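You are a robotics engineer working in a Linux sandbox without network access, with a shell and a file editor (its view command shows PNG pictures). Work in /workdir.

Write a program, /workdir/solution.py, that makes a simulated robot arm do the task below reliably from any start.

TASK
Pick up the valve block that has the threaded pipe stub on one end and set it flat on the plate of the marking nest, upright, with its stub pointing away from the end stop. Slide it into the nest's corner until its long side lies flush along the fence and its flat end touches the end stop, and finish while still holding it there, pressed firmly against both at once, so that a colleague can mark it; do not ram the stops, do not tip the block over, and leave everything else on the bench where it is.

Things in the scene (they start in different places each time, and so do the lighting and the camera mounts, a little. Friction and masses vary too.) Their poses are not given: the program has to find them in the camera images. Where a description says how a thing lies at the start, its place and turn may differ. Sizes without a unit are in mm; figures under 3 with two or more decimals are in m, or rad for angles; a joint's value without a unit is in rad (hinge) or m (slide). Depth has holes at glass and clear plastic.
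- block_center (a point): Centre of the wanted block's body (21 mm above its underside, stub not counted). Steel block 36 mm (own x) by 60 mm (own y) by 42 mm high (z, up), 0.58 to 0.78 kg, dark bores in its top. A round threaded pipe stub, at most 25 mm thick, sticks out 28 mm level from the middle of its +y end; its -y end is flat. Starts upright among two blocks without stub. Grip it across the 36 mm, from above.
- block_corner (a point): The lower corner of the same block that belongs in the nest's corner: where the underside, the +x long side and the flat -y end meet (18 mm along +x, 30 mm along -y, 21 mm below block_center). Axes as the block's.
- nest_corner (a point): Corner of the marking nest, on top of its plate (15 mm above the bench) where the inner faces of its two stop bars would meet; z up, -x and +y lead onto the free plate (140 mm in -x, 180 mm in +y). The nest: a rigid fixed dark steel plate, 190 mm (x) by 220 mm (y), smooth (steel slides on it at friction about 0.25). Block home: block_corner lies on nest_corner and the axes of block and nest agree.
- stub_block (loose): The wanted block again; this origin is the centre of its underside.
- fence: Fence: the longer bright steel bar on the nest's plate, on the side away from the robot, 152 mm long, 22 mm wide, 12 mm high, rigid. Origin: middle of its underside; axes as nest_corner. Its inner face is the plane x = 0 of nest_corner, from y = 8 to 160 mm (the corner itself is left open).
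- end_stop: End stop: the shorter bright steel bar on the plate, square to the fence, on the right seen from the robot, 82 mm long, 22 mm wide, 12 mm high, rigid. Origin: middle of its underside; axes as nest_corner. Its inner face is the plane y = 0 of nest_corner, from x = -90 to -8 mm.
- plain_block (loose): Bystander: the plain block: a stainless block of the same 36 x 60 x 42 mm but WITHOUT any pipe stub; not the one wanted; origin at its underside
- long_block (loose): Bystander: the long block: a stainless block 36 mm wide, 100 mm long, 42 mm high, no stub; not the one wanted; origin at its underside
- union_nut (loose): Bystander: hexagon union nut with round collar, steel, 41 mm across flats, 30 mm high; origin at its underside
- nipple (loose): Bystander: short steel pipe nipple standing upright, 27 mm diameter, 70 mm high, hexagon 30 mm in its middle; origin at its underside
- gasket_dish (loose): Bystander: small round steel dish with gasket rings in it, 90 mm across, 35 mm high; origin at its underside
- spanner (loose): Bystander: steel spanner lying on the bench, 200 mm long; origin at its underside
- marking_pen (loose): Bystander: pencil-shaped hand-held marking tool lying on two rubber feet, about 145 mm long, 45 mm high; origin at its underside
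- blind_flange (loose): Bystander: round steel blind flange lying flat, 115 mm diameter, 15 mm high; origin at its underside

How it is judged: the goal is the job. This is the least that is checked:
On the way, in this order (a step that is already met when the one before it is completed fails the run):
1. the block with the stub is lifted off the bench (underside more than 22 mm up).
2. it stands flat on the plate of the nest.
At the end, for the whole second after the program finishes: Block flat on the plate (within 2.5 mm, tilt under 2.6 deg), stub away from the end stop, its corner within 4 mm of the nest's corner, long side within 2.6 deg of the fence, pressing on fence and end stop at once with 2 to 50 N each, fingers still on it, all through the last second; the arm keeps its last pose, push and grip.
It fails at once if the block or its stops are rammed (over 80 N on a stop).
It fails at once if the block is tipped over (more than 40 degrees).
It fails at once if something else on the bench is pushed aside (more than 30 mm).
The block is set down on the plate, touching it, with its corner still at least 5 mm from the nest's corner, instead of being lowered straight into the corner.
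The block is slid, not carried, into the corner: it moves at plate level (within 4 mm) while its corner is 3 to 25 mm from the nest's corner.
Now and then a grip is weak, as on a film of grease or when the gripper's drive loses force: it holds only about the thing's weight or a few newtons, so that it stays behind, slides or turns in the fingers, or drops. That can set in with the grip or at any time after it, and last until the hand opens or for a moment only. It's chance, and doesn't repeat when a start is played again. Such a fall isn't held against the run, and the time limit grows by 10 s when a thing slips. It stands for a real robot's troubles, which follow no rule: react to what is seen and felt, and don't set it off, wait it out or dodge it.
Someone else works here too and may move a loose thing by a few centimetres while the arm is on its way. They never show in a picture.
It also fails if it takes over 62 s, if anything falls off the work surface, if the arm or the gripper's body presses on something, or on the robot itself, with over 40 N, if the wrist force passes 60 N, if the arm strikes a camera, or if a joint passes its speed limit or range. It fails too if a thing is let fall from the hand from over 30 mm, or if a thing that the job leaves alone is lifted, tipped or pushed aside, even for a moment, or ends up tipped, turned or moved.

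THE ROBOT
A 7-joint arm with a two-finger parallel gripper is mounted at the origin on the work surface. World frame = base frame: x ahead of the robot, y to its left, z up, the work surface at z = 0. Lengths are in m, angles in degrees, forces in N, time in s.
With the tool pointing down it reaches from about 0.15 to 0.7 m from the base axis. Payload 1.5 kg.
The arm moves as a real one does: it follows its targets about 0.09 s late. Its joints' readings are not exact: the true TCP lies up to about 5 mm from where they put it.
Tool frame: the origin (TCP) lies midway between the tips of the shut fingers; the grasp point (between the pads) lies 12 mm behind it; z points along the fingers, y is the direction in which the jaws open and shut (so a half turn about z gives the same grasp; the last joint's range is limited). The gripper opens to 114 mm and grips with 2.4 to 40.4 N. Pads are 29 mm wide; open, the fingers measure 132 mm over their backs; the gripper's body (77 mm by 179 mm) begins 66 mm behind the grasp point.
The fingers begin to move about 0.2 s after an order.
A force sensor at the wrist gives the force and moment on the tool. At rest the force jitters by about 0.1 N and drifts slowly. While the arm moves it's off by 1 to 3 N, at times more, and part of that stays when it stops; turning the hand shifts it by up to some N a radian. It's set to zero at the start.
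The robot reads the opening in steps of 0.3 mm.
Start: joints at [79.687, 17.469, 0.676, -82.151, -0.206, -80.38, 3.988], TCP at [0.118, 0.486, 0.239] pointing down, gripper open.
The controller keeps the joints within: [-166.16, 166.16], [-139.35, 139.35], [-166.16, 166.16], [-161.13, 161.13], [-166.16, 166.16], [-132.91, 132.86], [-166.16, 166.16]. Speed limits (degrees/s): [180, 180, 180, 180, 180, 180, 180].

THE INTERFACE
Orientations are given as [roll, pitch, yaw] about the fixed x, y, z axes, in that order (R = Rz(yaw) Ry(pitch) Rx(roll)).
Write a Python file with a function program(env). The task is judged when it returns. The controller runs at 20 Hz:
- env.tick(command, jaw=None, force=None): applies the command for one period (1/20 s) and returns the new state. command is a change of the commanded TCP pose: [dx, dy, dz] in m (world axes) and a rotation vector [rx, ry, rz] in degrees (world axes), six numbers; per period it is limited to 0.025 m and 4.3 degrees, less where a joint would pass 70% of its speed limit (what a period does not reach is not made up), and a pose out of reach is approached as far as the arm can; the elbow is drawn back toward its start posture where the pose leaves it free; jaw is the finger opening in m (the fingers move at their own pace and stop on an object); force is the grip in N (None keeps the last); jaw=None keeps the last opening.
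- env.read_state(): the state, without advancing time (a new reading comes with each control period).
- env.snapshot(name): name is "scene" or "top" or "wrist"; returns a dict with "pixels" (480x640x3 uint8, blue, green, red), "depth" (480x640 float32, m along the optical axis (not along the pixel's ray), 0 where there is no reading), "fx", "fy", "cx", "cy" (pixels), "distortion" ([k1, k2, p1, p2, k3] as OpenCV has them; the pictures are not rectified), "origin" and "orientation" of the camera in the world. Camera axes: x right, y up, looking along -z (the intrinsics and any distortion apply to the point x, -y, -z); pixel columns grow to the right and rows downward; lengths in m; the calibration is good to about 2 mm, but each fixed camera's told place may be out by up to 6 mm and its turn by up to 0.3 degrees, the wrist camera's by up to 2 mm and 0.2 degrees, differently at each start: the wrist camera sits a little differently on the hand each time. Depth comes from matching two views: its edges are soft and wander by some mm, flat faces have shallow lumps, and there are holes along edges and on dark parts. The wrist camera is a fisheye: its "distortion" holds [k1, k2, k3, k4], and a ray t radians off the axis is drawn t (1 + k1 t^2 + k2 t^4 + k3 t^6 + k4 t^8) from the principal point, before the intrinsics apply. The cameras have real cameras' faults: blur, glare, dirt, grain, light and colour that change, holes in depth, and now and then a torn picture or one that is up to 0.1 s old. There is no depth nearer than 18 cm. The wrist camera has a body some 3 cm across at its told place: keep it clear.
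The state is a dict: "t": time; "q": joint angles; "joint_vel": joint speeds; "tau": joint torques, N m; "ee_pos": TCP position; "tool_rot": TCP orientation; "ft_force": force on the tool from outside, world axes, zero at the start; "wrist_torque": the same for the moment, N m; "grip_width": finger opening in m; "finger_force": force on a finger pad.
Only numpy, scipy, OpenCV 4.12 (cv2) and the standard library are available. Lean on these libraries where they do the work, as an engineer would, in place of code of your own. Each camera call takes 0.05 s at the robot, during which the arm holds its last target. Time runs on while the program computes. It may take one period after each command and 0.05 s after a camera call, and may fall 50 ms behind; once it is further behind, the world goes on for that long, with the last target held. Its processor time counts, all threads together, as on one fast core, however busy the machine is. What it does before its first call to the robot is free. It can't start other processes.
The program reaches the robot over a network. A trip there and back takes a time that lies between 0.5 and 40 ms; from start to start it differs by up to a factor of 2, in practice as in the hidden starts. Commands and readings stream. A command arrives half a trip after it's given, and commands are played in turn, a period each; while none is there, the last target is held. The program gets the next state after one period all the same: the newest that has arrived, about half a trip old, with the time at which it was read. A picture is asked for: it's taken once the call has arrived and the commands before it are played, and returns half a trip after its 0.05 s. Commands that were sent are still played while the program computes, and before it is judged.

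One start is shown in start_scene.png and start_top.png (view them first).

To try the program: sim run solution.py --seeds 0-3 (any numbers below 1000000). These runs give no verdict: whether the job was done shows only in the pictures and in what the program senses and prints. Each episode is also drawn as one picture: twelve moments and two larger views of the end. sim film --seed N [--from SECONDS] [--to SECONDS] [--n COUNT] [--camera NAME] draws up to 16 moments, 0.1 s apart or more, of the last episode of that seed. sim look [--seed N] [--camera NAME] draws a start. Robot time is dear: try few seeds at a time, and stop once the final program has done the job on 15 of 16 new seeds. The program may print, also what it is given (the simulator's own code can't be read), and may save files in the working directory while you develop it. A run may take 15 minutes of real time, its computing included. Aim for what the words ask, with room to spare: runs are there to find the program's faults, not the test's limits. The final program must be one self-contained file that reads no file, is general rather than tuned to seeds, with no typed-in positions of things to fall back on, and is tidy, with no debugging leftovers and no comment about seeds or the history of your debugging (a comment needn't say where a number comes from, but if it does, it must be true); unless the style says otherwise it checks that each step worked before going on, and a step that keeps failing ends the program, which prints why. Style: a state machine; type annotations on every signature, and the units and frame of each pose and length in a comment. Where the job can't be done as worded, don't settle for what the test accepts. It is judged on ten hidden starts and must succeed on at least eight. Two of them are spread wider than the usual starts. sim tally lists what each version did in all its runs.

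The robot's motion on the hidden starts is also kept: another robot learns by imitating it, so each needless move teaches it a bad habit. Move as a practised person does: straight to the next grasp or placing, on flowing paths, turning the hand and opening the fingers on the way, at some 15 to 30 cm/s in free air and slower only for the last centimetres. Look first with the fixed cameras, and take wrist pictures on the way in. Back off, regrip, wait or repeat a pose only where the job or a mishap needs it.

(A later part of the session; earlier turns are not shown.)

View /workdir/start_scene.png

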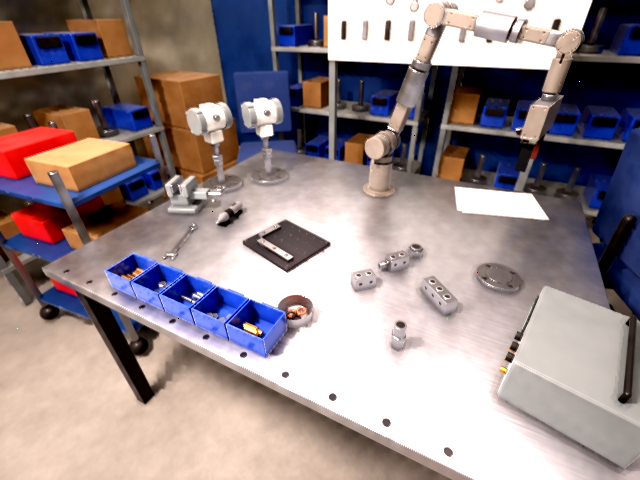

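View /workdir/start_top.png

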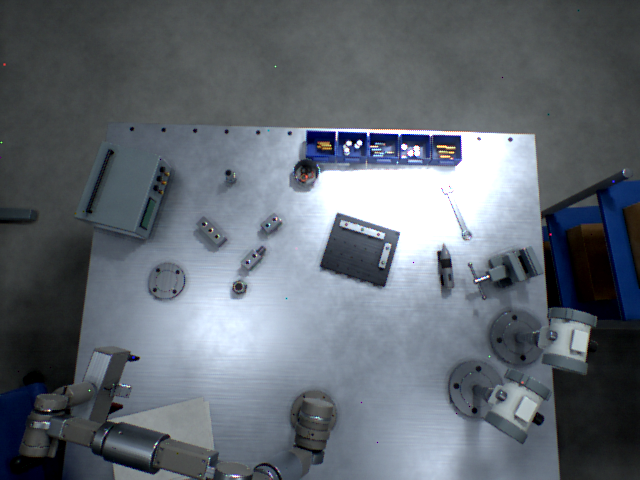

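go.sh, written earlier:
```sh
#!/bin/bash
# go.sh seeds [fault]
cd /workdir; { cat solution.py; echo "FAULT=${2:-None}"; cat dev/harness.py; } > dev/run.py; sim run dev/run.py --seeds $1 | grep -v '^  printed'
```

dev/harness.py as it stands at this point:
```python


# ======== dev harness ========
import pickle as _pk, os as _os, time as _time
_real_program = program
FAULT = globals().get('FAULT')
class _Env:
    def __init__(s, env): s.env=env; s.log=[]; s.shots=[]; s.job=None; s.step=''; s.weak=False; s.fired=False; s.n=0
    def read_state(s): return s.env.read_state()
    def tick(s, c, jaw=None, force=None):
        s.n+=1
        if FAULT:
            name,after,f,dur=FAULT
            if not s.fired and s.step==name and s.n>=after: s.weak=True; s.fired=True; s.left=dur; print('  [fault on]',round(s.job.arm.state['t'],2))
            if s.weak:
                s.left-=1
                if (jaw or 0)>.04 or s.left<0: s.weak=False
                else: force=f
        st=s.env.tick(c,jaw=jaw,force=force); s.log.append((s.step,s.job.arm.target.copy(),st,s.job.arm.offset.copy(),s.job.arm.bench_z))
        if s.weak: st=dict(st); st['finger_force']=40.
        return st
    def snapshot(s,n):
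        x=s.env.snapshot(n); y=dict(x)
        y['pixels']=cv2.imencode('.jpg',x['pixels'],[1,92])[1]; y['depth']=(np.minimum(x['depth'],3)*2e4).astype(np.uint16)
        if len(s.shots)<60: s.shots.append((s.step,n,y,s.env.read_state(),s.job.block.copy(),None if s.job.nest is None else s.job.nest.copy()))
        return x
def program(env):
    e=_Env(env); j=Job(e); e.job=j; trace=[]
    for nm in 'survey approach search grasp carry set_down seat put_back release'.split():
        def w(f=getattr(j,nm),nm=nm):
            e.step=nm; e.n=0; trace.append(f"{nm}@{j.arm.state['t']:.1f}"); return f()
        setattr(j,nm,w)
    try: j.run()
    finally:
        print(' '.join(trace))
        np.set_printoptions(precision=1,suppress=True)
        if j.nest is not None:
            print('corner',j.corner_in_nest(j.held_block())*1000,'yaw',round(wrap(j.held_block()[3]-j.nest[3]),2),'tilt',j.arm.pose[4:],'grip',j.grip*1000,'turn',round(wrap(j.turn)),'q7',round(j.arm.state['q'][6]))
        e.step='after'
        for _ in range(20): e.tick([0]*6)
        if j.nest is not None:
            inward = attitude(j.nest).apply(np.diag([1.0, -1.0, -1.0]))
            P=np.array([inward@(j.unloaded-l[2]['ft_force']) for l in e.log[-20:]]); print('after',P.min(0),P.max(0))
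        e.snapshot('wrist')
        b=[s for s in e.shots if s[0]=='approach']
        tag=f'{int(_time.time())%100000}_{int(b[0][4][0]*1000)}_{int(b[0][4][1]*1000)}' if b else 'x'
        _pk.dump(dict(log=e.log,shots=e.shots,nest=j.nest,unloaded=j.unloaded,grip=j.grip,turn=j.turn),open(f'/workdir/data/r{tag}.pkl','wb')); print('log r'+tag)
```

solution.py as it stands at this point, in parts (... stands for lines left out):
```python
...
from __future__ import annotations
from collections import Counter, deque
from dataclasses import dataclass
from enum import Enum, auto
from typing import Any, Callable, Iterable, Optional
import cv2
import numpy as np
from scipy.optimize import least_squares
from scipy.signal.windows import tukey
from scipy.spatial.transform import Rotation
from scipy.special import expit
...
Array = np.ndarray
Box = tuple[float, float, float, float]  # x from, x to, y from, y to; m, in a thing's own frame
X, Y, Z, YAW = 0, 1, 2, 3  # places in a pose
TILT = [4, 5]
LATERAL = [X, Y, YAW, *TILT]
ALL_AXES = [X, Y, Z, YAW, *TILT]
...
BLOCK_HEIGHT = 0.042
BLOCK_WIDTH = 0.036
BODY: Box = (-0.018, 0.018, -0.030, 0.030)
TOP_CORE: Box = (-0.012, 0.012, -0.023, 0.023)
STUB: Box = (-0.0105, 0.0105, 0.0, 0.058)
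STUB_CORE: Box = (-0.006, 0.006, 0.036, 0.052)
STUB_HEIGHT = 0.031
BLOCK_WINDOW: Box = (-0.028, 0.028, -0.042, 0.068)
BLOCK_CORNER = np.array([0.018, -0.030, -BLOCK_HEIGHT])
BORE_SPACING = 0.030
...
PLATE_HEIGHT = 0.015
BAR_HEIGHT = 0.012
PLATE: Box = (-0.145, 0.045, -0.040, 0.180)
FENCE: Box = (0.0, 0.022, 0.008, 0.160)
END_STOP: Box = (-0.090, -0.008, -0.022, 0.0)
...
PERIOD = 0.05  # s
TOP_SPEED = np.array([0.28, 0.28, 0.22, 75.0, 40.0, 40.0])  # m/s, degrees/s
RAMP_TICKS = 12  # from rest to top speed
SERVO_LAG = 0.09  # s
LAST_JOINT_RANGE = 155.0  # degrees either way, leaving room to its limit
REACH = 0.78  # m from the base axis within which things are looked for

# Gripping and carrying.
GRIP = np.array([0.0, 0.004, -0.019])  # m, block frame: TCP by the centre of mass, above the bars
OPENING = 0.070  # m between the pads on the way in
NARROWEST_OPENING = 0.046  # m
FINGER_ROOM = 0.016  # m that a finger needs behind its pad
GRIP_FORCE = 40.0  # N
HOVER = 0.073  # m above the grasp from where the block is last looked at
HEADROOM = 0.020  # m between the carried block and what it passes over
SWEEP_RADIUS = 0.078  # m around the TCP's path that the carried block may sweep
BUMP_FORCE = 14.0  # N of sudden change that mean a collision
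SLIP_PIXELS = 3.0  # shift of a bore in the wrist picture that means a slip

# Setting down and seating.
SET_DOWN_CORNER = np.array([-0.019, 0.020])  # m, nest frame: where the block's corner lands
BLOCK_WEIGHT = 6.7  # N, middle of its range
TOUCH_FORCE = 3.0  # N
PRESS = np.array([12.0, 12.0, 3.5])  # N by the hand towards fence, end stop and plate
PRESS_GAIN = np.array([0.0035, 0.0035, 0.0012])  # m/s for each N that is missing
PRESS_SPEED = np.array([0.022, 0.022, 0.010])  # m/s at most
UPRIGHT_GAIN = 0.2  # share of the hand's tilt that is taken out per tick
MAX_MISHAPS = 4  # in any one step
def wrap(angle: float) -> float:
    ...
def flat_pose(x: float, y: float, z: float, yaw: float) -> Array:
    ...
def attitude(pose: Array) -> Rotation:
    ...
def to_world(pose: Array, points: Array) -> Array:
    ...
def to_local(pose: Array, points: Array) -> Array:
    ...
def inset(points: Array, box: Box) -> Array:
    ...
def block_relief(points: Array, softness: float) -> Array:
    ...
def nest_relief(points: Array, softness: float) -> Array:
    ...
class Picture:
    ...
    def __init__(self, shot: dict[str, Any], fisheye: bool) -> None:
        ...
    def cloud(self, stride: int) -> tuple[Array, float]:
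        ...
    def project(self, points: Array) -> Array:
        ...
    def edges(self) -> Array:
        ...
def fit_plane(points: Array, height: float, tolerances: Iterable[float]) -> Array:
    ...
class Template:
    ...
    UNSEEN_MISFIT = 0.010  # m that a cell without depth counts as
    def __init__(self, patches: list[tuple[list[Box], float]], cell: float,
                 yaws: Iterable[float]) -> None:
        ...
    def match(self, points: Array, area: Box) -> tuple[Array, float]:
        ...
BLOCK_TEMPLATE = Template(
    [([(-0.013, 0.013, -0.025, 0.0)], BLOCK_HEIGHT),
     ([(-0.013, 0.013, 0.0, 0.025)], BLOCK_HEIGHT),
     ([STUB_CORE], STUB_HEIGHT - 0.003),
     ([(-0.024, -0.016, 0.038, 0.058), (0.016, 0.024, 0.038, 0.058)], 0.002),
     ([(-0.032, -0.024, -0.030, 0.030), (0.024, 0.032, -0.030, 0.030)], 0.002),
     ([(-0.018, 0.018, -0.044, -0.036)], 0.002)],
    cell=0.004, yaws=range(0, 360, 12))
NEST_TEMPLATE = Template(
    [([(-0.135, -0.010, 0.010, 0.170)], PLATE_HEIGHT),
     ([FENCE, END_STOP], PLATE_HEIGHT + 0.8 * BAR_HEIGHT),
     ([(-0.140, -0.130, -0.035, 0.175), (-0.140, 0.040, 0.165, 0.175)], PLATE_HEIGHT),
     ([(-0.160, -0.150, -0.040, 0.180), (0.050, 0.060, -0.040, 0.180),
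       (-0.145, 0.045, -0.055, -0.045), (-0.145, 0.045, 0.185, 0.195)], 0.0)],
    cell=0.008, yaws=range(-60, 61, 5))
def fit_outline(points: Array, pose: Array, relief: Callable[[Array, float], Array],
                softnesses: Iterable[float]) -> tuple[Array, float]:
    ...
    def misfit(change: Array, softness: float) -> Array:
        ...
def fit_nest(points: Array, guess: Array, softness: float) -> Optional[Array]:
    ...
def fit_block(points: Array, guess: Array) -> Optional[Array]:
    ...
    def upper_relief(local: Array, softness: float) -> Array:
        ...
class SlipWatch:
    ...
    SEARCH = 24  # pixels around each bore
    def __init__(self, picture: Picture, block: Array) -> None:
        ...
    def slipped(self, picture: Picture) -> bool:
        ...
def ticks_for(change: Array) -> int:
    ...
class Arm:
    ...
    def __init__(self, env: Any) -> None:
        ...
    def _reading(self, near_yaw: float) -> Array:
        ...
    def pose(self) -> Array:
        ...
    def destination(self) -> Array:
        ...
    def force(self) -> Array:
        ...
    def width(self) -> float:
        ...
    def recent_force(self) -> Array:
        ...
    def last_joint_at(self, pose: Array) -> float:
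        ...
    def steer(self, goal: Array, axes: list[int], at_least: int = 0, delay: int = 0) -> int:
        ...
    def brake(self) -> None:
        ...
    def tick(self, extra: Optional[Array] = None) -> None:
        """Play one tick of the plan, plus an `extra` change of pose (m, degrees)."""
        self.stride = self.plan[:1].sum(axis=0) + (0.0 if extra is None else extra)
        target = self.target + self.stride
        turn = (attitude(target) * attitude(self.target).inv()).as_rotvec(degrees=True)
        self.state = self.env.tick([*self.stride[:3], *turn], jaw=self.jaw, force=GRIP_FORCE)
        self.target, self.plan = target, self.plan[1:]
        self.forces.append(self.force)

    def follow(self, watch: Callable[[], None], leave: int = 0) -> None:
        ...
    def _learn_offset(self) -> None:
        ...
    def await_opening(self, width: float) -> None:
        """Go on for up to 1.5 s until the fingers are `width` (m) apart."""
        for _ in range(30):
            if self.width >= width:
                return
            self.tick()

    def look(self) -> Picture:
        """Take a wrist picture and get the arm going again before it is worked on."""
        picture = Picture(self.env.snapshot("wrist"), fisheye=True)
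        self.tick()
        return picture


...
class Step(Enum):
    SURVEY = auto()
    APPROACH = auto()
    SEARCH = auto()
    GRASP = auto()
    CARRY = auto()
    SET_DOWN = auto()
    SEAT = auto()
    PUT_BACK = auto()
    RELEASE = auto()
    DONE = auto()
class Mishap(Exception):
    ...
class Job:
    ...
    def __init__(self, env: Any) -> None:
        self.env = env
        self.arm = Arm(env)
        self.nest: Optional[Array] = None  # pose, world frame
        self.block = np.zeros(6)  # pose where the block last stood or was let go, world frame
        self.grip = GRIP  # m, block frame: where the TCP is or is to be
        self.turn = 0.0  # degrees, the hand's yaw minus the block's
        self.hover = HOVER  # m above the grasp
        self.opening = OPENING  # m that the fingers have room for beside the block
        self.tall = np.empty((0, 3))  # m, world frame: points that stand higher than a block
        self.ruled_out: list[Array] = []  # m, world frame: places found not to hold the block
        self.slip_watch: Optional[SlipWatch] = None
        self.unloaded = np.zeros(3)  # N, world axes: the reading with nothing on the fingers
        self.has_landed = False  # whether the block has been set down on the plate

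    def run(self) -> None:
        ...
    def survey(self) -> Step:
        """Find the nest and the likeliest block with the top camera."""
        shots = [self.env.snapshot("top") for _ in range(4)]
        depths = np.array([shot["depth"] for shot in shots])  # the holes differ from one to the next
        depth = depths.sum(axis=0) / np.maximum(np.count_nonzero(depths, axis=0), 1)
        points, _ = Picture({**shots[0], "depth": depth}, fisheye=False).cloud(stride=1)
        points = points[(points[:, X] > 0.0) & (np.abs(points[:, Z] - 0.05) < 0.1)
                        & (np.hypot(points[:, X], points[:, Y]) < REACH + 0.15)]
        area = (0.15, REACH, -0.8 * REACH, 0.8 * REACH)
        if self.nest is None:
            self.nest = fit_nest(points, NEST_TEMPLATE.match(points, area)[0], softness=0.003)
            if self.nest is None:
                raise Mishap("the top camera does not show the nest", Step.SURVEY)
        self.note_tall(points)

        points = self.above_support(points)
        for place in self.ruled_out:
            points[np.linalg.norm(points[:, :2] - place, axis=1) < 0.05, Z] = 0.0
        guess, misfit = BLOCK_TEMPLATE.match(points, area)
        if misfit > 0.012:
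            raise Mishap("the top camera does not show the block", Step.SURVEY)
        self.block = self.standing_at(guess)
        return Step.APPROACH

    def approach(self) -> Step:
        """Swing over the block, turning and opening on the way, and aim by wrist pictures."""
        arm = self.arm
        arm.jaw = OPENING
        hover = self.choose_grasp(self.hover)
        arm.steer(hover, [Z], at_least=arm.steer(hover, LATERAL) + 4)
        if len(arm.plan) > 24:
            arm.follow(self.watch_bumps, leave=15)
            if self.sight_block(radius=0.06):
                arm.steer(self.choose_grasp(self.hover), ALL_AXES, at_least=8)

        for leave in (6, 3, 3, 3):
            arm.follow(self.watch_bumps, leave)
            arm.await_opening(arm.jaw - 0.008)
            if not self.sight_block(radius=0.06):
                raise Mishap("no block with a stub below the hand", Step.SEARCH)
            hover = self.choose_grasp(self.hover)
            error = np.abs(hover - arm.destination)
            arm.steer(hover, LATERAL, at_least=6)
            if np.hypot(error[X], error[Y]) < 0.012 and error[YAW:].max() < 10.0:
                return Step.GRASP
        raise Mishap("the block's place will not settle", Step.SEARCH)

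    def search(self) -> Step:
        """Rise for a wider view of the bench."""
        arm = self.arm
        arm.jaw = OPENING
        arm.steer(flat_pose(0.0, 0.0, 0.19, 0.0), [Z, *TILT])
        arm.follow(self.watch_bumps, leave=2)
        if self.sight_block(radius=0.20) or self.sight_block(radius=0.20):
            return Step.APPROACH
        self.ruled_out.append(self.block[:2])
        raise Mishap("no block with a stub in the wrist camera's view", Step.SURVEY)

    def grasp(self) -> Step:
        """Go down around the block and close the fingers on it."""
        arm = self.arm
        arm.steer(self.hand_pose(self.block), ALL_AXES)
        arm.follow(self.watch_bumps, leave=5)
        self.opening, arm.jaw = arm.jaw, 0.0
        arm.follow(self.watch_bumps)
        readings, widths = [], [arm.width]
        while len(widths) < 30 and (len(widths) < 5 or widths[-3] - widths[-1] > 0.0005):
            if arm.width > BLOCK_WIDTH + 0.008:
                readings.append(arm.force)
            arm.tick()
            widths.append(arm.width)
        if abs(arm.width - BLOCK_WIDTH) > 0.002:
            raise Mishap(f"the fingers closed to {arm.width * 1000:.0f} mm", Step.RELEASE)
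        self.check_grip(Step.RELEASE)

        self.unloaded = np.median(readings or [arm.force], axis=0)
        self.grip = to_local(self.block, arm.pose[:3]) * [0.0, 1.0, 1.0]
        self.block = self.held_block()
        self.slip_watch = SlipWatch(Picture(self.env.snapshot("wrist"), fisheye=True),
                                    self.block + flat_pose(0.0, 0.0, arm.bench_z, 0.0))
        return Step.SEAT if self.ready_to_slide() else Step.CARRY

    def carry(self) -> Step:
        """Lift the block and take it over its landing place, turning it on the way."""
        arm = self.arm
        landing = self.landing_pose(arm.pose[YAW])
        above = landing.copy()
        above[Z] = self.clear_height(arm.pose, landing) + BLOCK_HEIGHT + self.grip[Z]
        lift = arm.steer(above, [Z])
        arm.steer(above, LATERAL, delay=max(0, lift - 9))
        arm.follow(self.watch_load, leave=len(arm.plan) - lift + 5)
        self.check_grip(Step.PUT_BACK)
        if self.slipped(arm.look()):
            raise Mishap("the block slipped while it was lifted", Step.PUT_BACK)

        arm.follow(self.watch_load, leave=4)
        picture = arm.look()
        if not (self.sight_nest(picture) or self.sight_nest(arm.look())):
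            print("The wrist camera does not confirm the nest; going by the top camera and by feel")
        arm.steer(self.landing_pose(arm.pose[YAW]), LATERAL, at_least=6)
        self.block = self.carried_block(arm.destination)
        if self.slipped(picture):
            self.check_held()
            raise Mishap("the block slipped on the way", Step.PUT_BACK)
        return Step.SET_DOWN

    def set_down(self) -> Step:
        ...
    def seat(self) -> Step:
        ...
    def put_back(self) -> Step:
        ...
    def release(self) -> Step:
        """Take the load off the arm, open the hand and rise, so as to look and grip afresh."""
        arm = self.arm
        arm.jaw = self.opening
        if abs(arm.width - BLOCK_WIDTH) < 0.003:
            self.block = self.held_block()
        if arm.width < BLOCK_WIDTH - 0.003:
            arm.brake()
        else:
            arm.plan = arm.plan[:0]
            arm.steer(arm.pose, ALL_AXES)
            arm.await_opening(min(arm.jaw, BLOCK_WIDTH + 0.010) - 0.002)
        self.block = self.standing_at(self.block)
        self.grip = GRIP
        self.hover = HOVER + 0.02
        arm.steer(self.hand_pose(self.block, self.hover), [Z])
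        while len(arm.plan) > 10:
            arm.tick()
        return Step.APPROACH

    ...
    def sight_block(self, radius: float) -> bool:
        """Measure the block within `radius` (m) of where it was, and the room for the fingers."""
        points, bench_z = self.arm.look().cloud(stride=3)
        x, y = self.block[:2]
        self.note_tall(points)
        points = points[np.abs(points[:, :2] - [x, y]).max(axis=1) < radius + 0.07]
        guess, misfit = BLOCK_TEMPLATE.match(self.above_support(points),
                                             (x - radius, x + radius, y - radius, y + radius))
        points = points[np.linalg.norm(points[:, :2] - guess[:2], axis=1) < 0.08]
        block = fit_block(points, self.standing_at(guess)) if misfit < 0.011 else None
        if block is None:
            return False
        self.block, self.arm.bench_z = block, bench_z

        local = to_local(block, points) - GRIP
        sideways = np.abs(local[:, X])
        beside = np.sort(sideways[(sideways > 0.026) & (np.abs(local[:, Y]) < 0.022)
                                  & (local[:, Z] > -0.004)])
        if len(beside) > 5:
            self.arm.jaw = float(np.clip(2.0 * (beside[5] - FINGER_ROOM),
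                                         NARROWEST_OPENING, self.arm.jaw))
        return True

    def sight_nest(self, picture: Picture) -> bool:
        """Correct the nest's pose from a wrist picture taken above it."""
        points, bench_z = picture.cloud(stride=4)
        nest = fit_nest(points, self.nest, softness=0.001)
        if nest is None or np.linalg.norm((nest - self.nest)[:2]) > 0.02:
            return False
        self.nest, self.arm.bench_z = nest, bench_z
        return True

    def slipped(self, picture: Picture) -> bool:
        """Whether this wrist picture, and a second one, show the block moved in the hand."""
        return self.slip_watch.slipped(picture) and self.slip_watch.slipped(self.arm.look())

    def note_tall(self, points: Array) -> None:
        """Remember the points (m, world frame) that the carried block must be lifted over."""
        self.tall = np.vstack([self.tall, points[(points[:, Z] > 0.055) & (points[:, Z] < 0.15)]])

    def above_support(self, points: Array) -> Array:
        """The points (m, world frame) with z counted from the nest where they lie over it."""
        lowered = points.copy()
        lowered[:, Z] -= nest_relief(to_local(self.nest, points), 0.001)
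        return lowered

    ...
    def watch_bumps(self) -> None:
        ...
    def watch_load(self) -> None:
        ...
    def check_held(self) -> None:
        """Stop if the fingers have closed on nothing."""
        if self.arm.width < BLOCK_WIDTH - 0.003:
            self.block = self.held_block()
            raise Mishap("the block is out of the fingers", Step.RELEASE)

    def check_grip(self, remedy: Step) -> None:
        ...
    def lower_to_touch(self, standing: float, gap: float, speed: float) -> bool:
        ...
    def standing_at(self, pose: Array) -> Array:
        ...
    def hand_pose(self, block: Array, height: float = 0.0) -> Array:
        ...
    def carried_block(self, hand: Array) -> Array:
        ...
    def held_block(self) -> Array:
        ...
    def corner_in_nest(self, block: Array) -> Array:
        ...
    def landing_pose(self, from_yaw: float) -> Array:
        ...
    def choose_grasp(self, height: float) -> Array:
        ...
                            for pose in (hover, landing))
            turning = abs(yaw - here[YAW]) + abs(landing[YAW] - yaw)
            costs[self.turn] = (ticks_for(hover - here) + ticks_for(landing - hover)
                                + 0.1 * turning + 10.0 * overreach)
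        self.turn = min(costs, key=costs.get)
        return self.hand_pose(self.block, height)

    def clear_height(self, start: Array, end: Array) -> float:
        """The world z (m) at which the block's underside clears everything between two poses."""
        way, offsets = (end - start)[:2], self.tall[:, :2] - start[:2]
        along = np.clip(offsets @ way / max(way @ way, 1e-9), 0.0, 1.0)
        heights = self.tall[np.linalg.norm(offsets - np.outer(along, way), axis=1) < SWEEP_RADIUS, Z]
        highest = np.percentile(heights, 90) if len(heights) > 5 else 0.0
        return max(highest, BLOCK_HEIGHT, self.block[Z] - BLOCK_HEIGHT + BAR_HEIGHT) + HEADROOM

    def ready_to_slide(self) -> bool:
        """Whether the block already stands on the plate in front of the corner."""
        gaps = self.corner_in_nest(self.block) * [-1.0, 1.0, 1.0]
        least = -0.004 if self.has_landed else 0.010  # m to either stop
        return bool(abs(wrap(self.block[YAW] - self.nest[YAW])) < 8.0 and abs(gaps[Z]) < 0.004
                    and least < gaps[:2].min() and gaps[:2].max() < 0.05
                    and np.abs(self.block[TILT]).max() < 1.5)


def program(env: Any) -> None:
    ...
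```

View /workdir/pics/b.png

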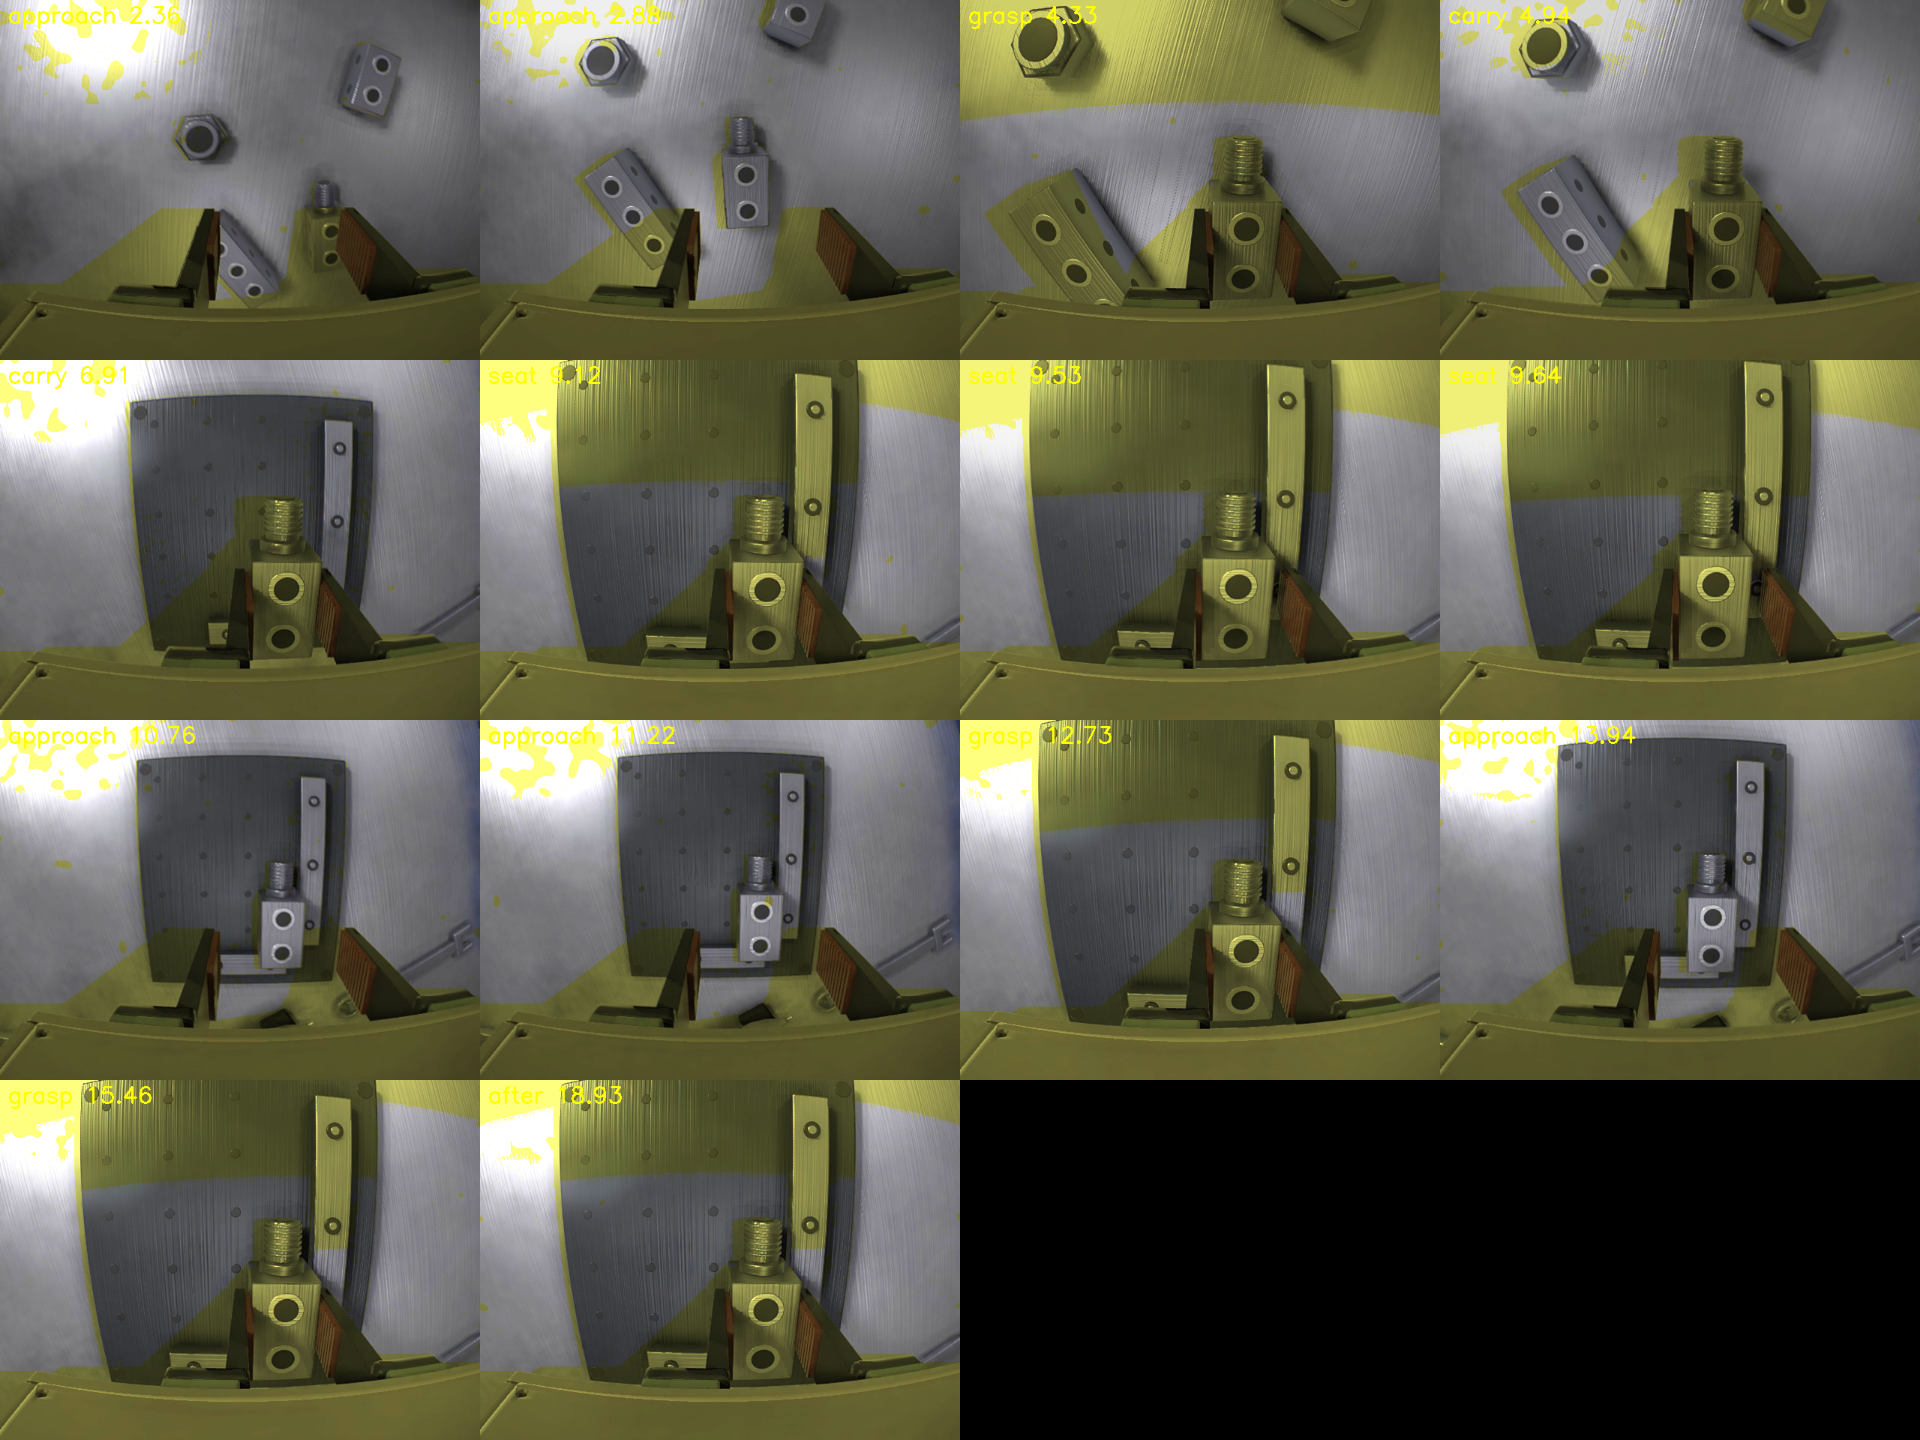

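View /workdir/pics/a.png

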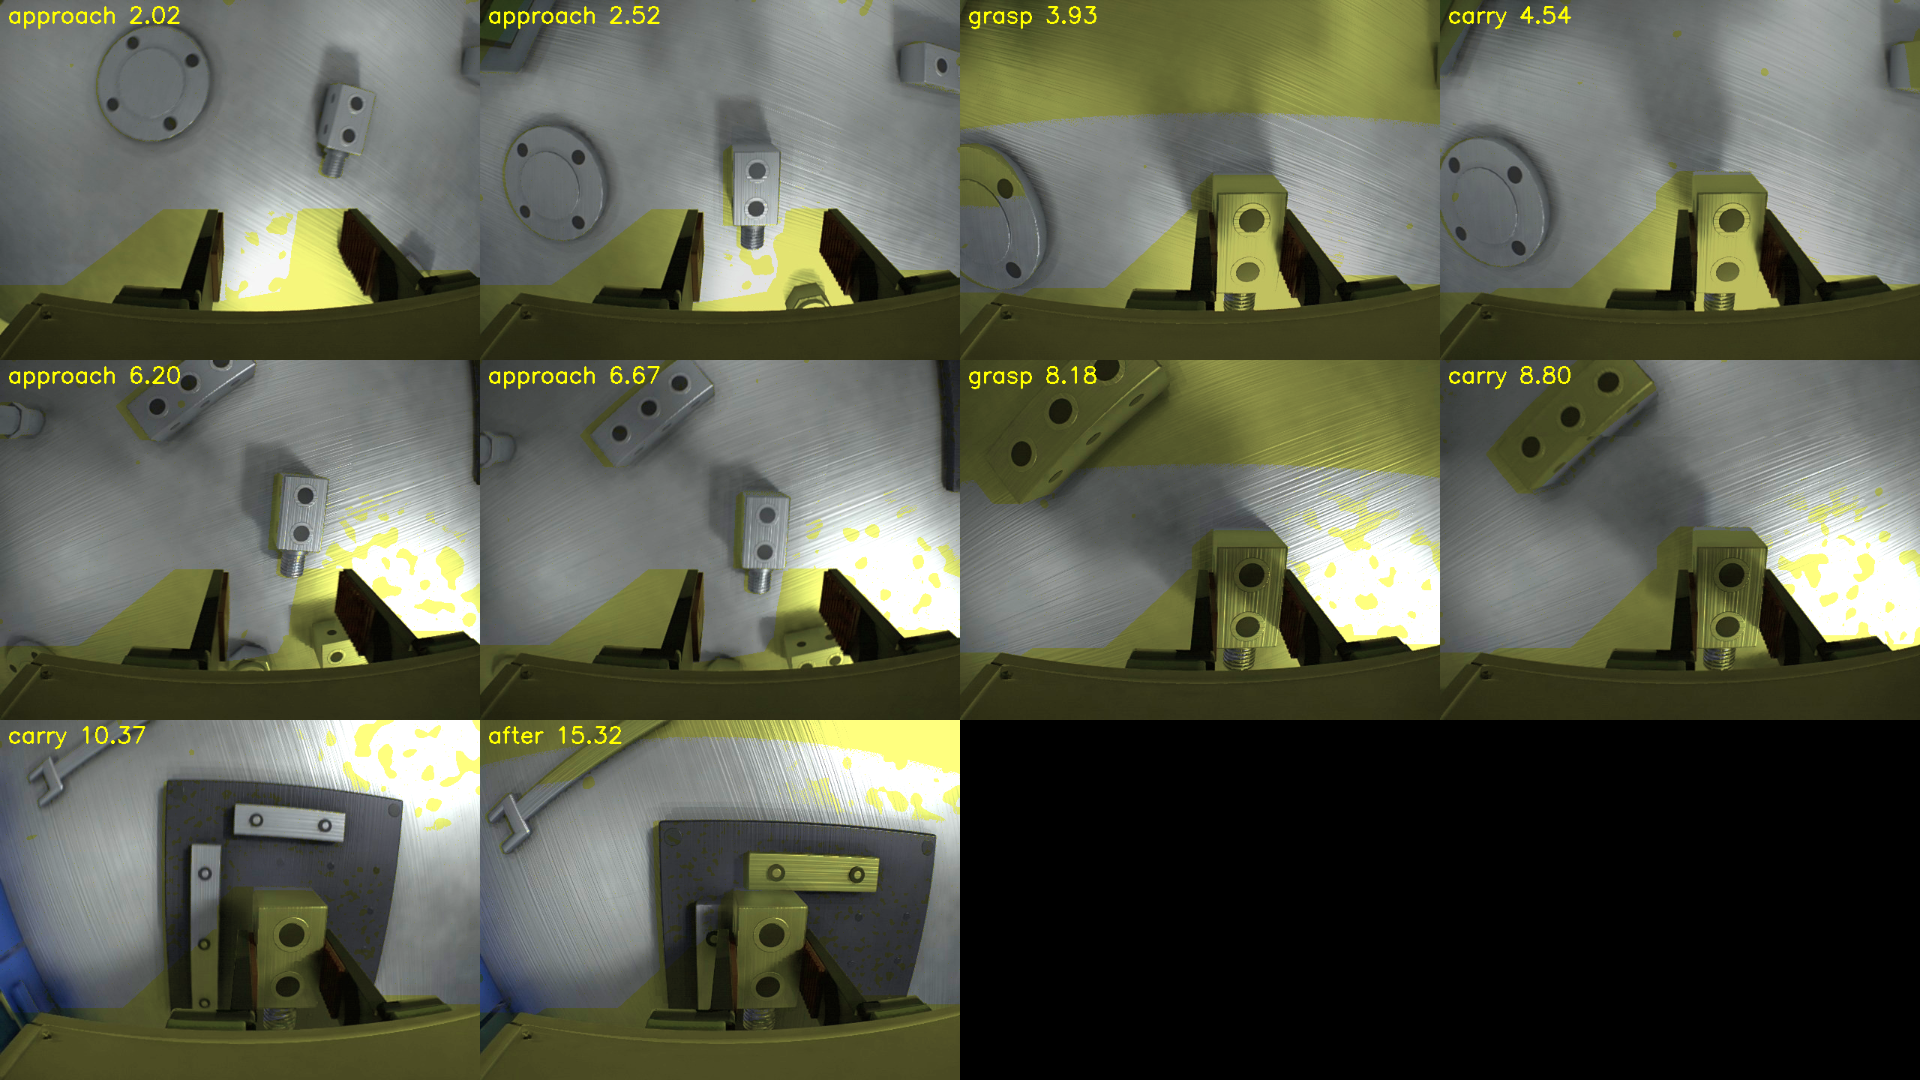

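```bash
cd /workdir; python3 - <<'E'
s=open('solution.py').read()
def rep(a,b):
    global s
    assert s.count(a)==1,(s.count(a),a)
    s=s.replace(a,b)
def between(a,b,new):
    global s
    i=s.index(a);j=s.index(b,i);s=s[:i]+new+s[j:]
between("OPENING = 0.070","GRIP_FORCE","""VIEWING_OPENING = 0.070  # m between the pads at which the wrist camera sees past them
GRASP_OPENINGS = (0.046, 0.058)  # m between the pads around the block: least and most
FINGER_ROOM = 0.016  # m that a finger needs behind its pad
""")
rep("HOVER = 0.073  # m above the grasp from where the block is last looked at","HOVER = 0.062  # m above the grasp that the hand stays until the block has been sighted")
rep("""        self.opening = OPENING  # m that the fingers have room for beside the block
        self.tall = np.empty((0, 3))  # m, world frame: points that stand higher than a block
""","""        self.opening = GRASP_OPENINGS[1]  # m that the fingers have room for beside the block
        self.obstacles = np.empty((0, 3))  # m, world frame: points on everything but the block
""")
between("        points = points[(points[:, X] > 0.0)","        area =","""        points = points[(points[:, X] > 0.0) & (points[:, Z] > -0.05)
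                        & (np.hypot(points[:, X], points[:, Y]) < REACH + 0.15)]
""")
between("        self.note_tall(points)\n\n        points = self.above","    def search",'''
        heights = self.above_support(points)
        for place in self.ruled_out:
            heights[np.linalg.norm(heights[:, :2] - place, axis=1) < 0.05, Z] = 0.0
        guess, misfit = BLOCK_TEMPLATE.match(heights, area)
        if misfit > 0.009:
            raise Mishap("the top camera does not show the block", Step.SURVEY)
        self.block = self.standing_at(guess)
        self.obstacles = np.empty((0, 3))
        self.note_obstacles(points)
        return Step.APPROACH

    def approach(self) -> Step:
        """Swing over the block, turning and opening on the way, and aim by wrist pictures."""
        arm = self.arm
        arm.jaw = VIEWING_OPENING
        hover = self.choose_grasp(self.hover)
        swing = arm.steer(hover, LATERAL)
        overhang = 10 if hover[Z] < arm.destination[Z] - 0.02 else 2  # ticks of sinking on
        arm.steer(hover, [Z], at_least=swing + overhang)
        if swing > 20:
            arm.follow(self.watch_bumps, leave=overhang + 11)
            if self.sight_block(radius=0.06):
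                arm.steer(self.choose_grasp(self.hover), ALL_AXES, at_least=9)

        for leave in (overhang + 2, 3, 3, 3):
            arm.follow(self.watch_bumps, leave)
            arm.await_opening(VIEWING_OPENING - 0.008)
            if not self.sight_block(radius=0.06):
                raise Mishap("no block with a stub below the hand", Step.SEARCH)
            hover = self.choose_grasp(self.hover)
            error = np.abs(hover - arm.destination)
            if np.hypot(error[X], error[Y]) < 0.012 and error[YAW:].max() < 10.0:
                arm.steer(hover, LATERAL, at_least=6)
                return Step.GRASP
            arm.steer(self.choose_grasp(HOVER + 0.015), ALL_AXES, at_least=6)
        raise Mishap("the block's place will not settle", Step.SEARCH)

''')
rep("""        arm.jaw = OPENING
        arm.steer(flat_pose(0.0, 0.0, 0.19""","""        arm.steer(flat_pose(0.0, 0.0, 0.19""")
between("        arm.steer(self.hand_pose(self.block), ALL_AXES)","        if abs(arm.width - BLOCK_WIDTH) > 0.002",'''        arm.jaw = self.opening = self.finger_room()
        arm.steer(self.hand_pose(self.block), ALL_AXES)
        arm.follow(self.watch_bumps, leave=4)
        arm.jaw = 0.0
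        arm.follow(self.watch_bumps)
        self.unloaded = arm.recent_force()
        arm.await_closing()
''')
rep("        self.unloaded = np.median(readings or [arm.force], axis=0)\n","")
rep('''    def look(self) -> Picture:
''','''    def await_closing(self) -> None:
        """Go on for up to 1.5 s until the fingers have stopped."""
        widths = [self.width]
        while len(widths) < 30 and (len(widths) < 5 or widths[-3] - widths[-1] > 0.0005):
            self.tick()
            widths.append(self.width)

    def look(self) -> Picture:
''')
rep('''        arm.follow(self.watch_load, leave=4)
        picture = arm.look()
        if not (self.sight_nest(picture) or self.sight_nest(arm.look())):
''','''        arm.follow(self.watch_load, leave=7)
        picture = arm.look()
        if not (self.sight_nest(picture, 0.012) or self.sight_nest(arm.look(), 0.020)):
''')
rep('''    def sight_nest(self, picture: Picture) -> bool:
        """Correct the nest's pose from a wrist picture taken above it."""''','''    def sight_nest(self, picture: Picture, most: float) -> bool:
        """Correct the nest's pose, by up to `most` (m), from a wrist picture taken above it."""''')
rep("[:2]) > 0.02:","[:2]) > most:")
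between("        arm.jaw = self.opening\n        if abs","        self.block = self.standing_at(self.block)\n        self.grip",'''        if arm.jaw == 0.0:
            self.block = self.held_block()
        arm.jaw = self.opening
        if arm.width < BLOCK_WIDTH - 0.003:
            self.block += 2.0 * arm.stride  # a falling block keeps the hand's speed
            arm.jaw = VIEWING_OPENING
            arm.brake()
        else:
            arm.plan = arm.plan[:0]
            arm.steer(arm.pose, ALL_AXES)
            while len(arm.plan):
                arm.tick()
            arm.await_opening(GRASP_OPENINGS[0] - 0.002)
''')
rep("self.hover = HOVER + 0.02","self.hover = HOVER + 0.03")
rep('''            self.block = self.held_block()
            raise Mishap("the block is out''','''            raise Mishap("the block is out''')
rep('''within `radius` (m) of where it was, and the room for the fingers."""''','''with the wrist camera, within `radius` (m) of where it was."""''')
between("        self.note_tall(points)\n        points = points[np.abs","    def sight_nest",'''        near = points[np.abs(points[:, :2] - [x, y]).max(axis=1) < radius + 0.07]
        guess, misfit = BLOCK_TEMPLATE.match(self.above_support(near),
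                                             (x - radius, x + radius, y - radius, y + radius))
        near = near[np.linalg.norm(near[:, :2] - guess[:2], axis=1) < 0.08]
        block = fit_block(near, self.standing_at(guess)) if misfit < 0.011 else None
        if block is None:
            return False
        self.block, self.arm.bench_z = block, bench_z
        self.note_obstacles(points)
        return True

''')
between("    def note_tall","    def above_support",'''    def note_obstacles(self, points: Array) -> None:
        """Remember those points (m, world frame) that the fingers or the block could run into."""
        points = points[(points[:, Z] > 0.022) & (points[:, Z] < 0.15)]
        others = inset(to_local(self.block, points), BLOCK_WINDOW) < 0
        self.obstacles = np.vstack([self.obstacles, points[others]])

''')
between("    def clear_height","    def ready_to_slide",'''    def finger_room(self) -> float:
        """The opening (m) at which the fingers pass between the block and its neighbours."""
        local = to_local(self.block, self.obstacles) - GRIP
        in_line = (np.abs(local[:, Y]) < 0.022) & (local[:, Z] > -0.002)
        beside = np.sort(np.abs(local[in_line, X]))[5:]  # the nearest few may be stray readings
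        return float(np.clip(2.0 * (beside.min(initial=1.0) - FINGER_ROOM), *GRASP_OPENINGS))

    def clear_height(self, start: Array, end: Array) -> float:
        """The world z (m) at which the block's underside clears everything between two poses.

        It is never less than what another block needs, wherever that may have been moved.
        """
        tall = self.obstacles[self.obstacles[:, Z] > BLOCK_HEIGHT + 0.012]
        way, offsets = (end - start)[:2], tall[:, :2] - start[:2]
        along = np.clip(offsets @ way / max(way @ way, 1e-9), 0.0, 1.0)
        heights = tall[np.linalg.norm(offsets - np.outer(along, way), axis=1) < SWEEP_RADIUS, Z]
        highest = np.percentile(heights, 90) if len(heights) > 5 else BLOCK_HEIGHT
        return max(highest, self.block[Z] - BLOCK_HEIGHT + BAR_HEIGHT) + HEADROOM

''')
open('solution.py','w').write(s)

h=open('dev/harness.py').read()
h=h.replace("s.n>=after:","(s.n>=after if after>=1 or after==0 else s.n>12 and inset(to_local(s.job.nest,(s.job.arm.pose[:3]+s.job.arm.stride[:3]*after*10)[None]),PLATE)[0]>0):")
h=h.replace("    try: j.run()","""    if globals().get('WRONG'):
        sv=j.survey
        def bad():
            first=j.nest is None; r=sv()
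            if first: j.ruled_out=[j.block[:2]]; sv(); j.ruled_out=[]; print('  [wrong start]',j.block[:2])
            return r
        j.survey=bad
    try: j.run()""")
h=h.replace("'q7',","'open',j.opening,'q7',")
open('dev/harness.py','w').write(h)
E
sed -i 's/echo "FAULT=${2:-None}"/echo "FAULT=${2:-None}; WRONG=${3:-0}"/' dev/go.sh
dev/go.sh 12 "('carry',0.4,2.4,999)"; dev/go.sh 13 "('carry',20,4.6,999)"; dev/go.sh 14 "('carry',0,5.2,999)"; dev/go.sh 15 None 1
```

```text
seed 12: ran (16.68 s, 0.21 s of it while the program computed)
  peaks (forces smoothed over 0.04 s; joint_speed as a share of its limit): {'wrist_N': 21.9, 'joint_speed': 0.53}
      [fault on] 5.77
    5.9 s, CARRY: the block is out of the fingers
    14.3 s: seated, pushing with 11.7 N towards the fence and 11.5 N towards the end stop
    survey@0.0 approach@0.0 grasp@2.2 carry@3.5 release@5.9 approach@6.1 grasp@7.5 carry@8.8 set_down@10.3 seat@11.3
    corner [ 0.7  0.8 -0.2] yaw -0.2 tilt [0.  0.1] grip [  0.    5.1 -19.2] turn 90 open 0.058 q7 -119
    after [11.7 11.5  3.8] [12.4 12.   4.3]
    log r16233_422_391
seed 12 drawn, picture: /workdir/pics/film_25_12.png
1 run
seed 13: ran (16.38 s, 0.25 s of it while the program computed)
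  peaks (forces smoothed over 0.04 s; joint_speed as a share of its limit): {'wrist_N': 20.63, 'joint_speed': 0.42}; upsets: ['stub_block was moved 32 mm at 1.6 s']
      [fault on] 4.82
    8.7 s, SEAT: the fingers slid on the block
    14.0 s: seated, pushing with 11.4 N towards the fence and 12.0 N towards the end stop
    survey@0.0 approach@0.0 grasp@2.6 carry@3.8 set_down@5.8 seat@6.8 release@8.7 approach@9.6 grasp@10.0 seat@11.3
    corner [-0.5  0.2  0.2] yaw -0.06 tilt [0.  0.1] grip [ -0.    5.2 -18.5] turn 90 open 0.058 q7 -93
    after [11.3 12.   4.8] [11.5 12.4  5.1]
    log r16276_418_211
seed 13 drawn, picture: /workdir/pics/film_26_13.png
1 run
seed 14: ran (16.82 s, 0.16 s of it while the program computed)
  peaks (forces smoothed over 0.04 s; joint_speed as a share of its limit): {'wrist_N': 22.38, 'joint_speed': 0.26}
      [fault on] 4.34
    9.3 s, SEAT: the fingers slid on the block
    14.5 s: seated, pushing with 11.5 N towards the fence and 11.5 N towards the end stop
    survey@0.0 approach@0.0 grasp@3.1 carry@4.3 set_down@6.7 seat@7.6 release@9.3 approach@10.2 grasp@10.6 seat@11.9
    corner [-1.  -0.1  0.2] yaw 0.76 tilt [0.1 0.1] grip [ -0.    4.7 -19.2] turn -90 open 0.058 q7 49
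    after [11.7 11.5  3.4] [12.3 12.3  3.9]
    log r16319_558_107
seed 14 drawn, picture: /workdir/pics/film_27_14.png
1 run
seed 15: ran (19.97 s, 0.49 s of it while the program computed)
  peaks (forces smoothed over 0.04 s; joint_speed as a share of its limit): {'wrist_N': 20.41, 'joint_speed': 0.53}
      [wrong start] [ 0.382 -0.428]
    4.8 s, APPROACH: no block with a stub below the hand
    6.0 s, SEARCH: no block with a stub in the wrist camera's view
    17.6 s: seated, pushing with 11.9 N towards the fence and 11.4 N towards the end stop
    survey@0.0 survey@0.0 approach@0.0 search@4.8 survey@6.0 approach@6.0 grasp@9.7 carry@10.9 set_down@13.6 seat@14.5
    corner [ 1.9 -1.1 -0.1] yaw -0.09 tilt [0.1 0.1] grip [  0.    5.  -21.3] turn 90 open 0.058 q7 -85
    after [11.5 11.5  2.4] [12.5 11.8  3.9]
    log r16373_382_-428
seed 15 drawn, picture: /workdir/pics/film_28_15.png
1 run
```

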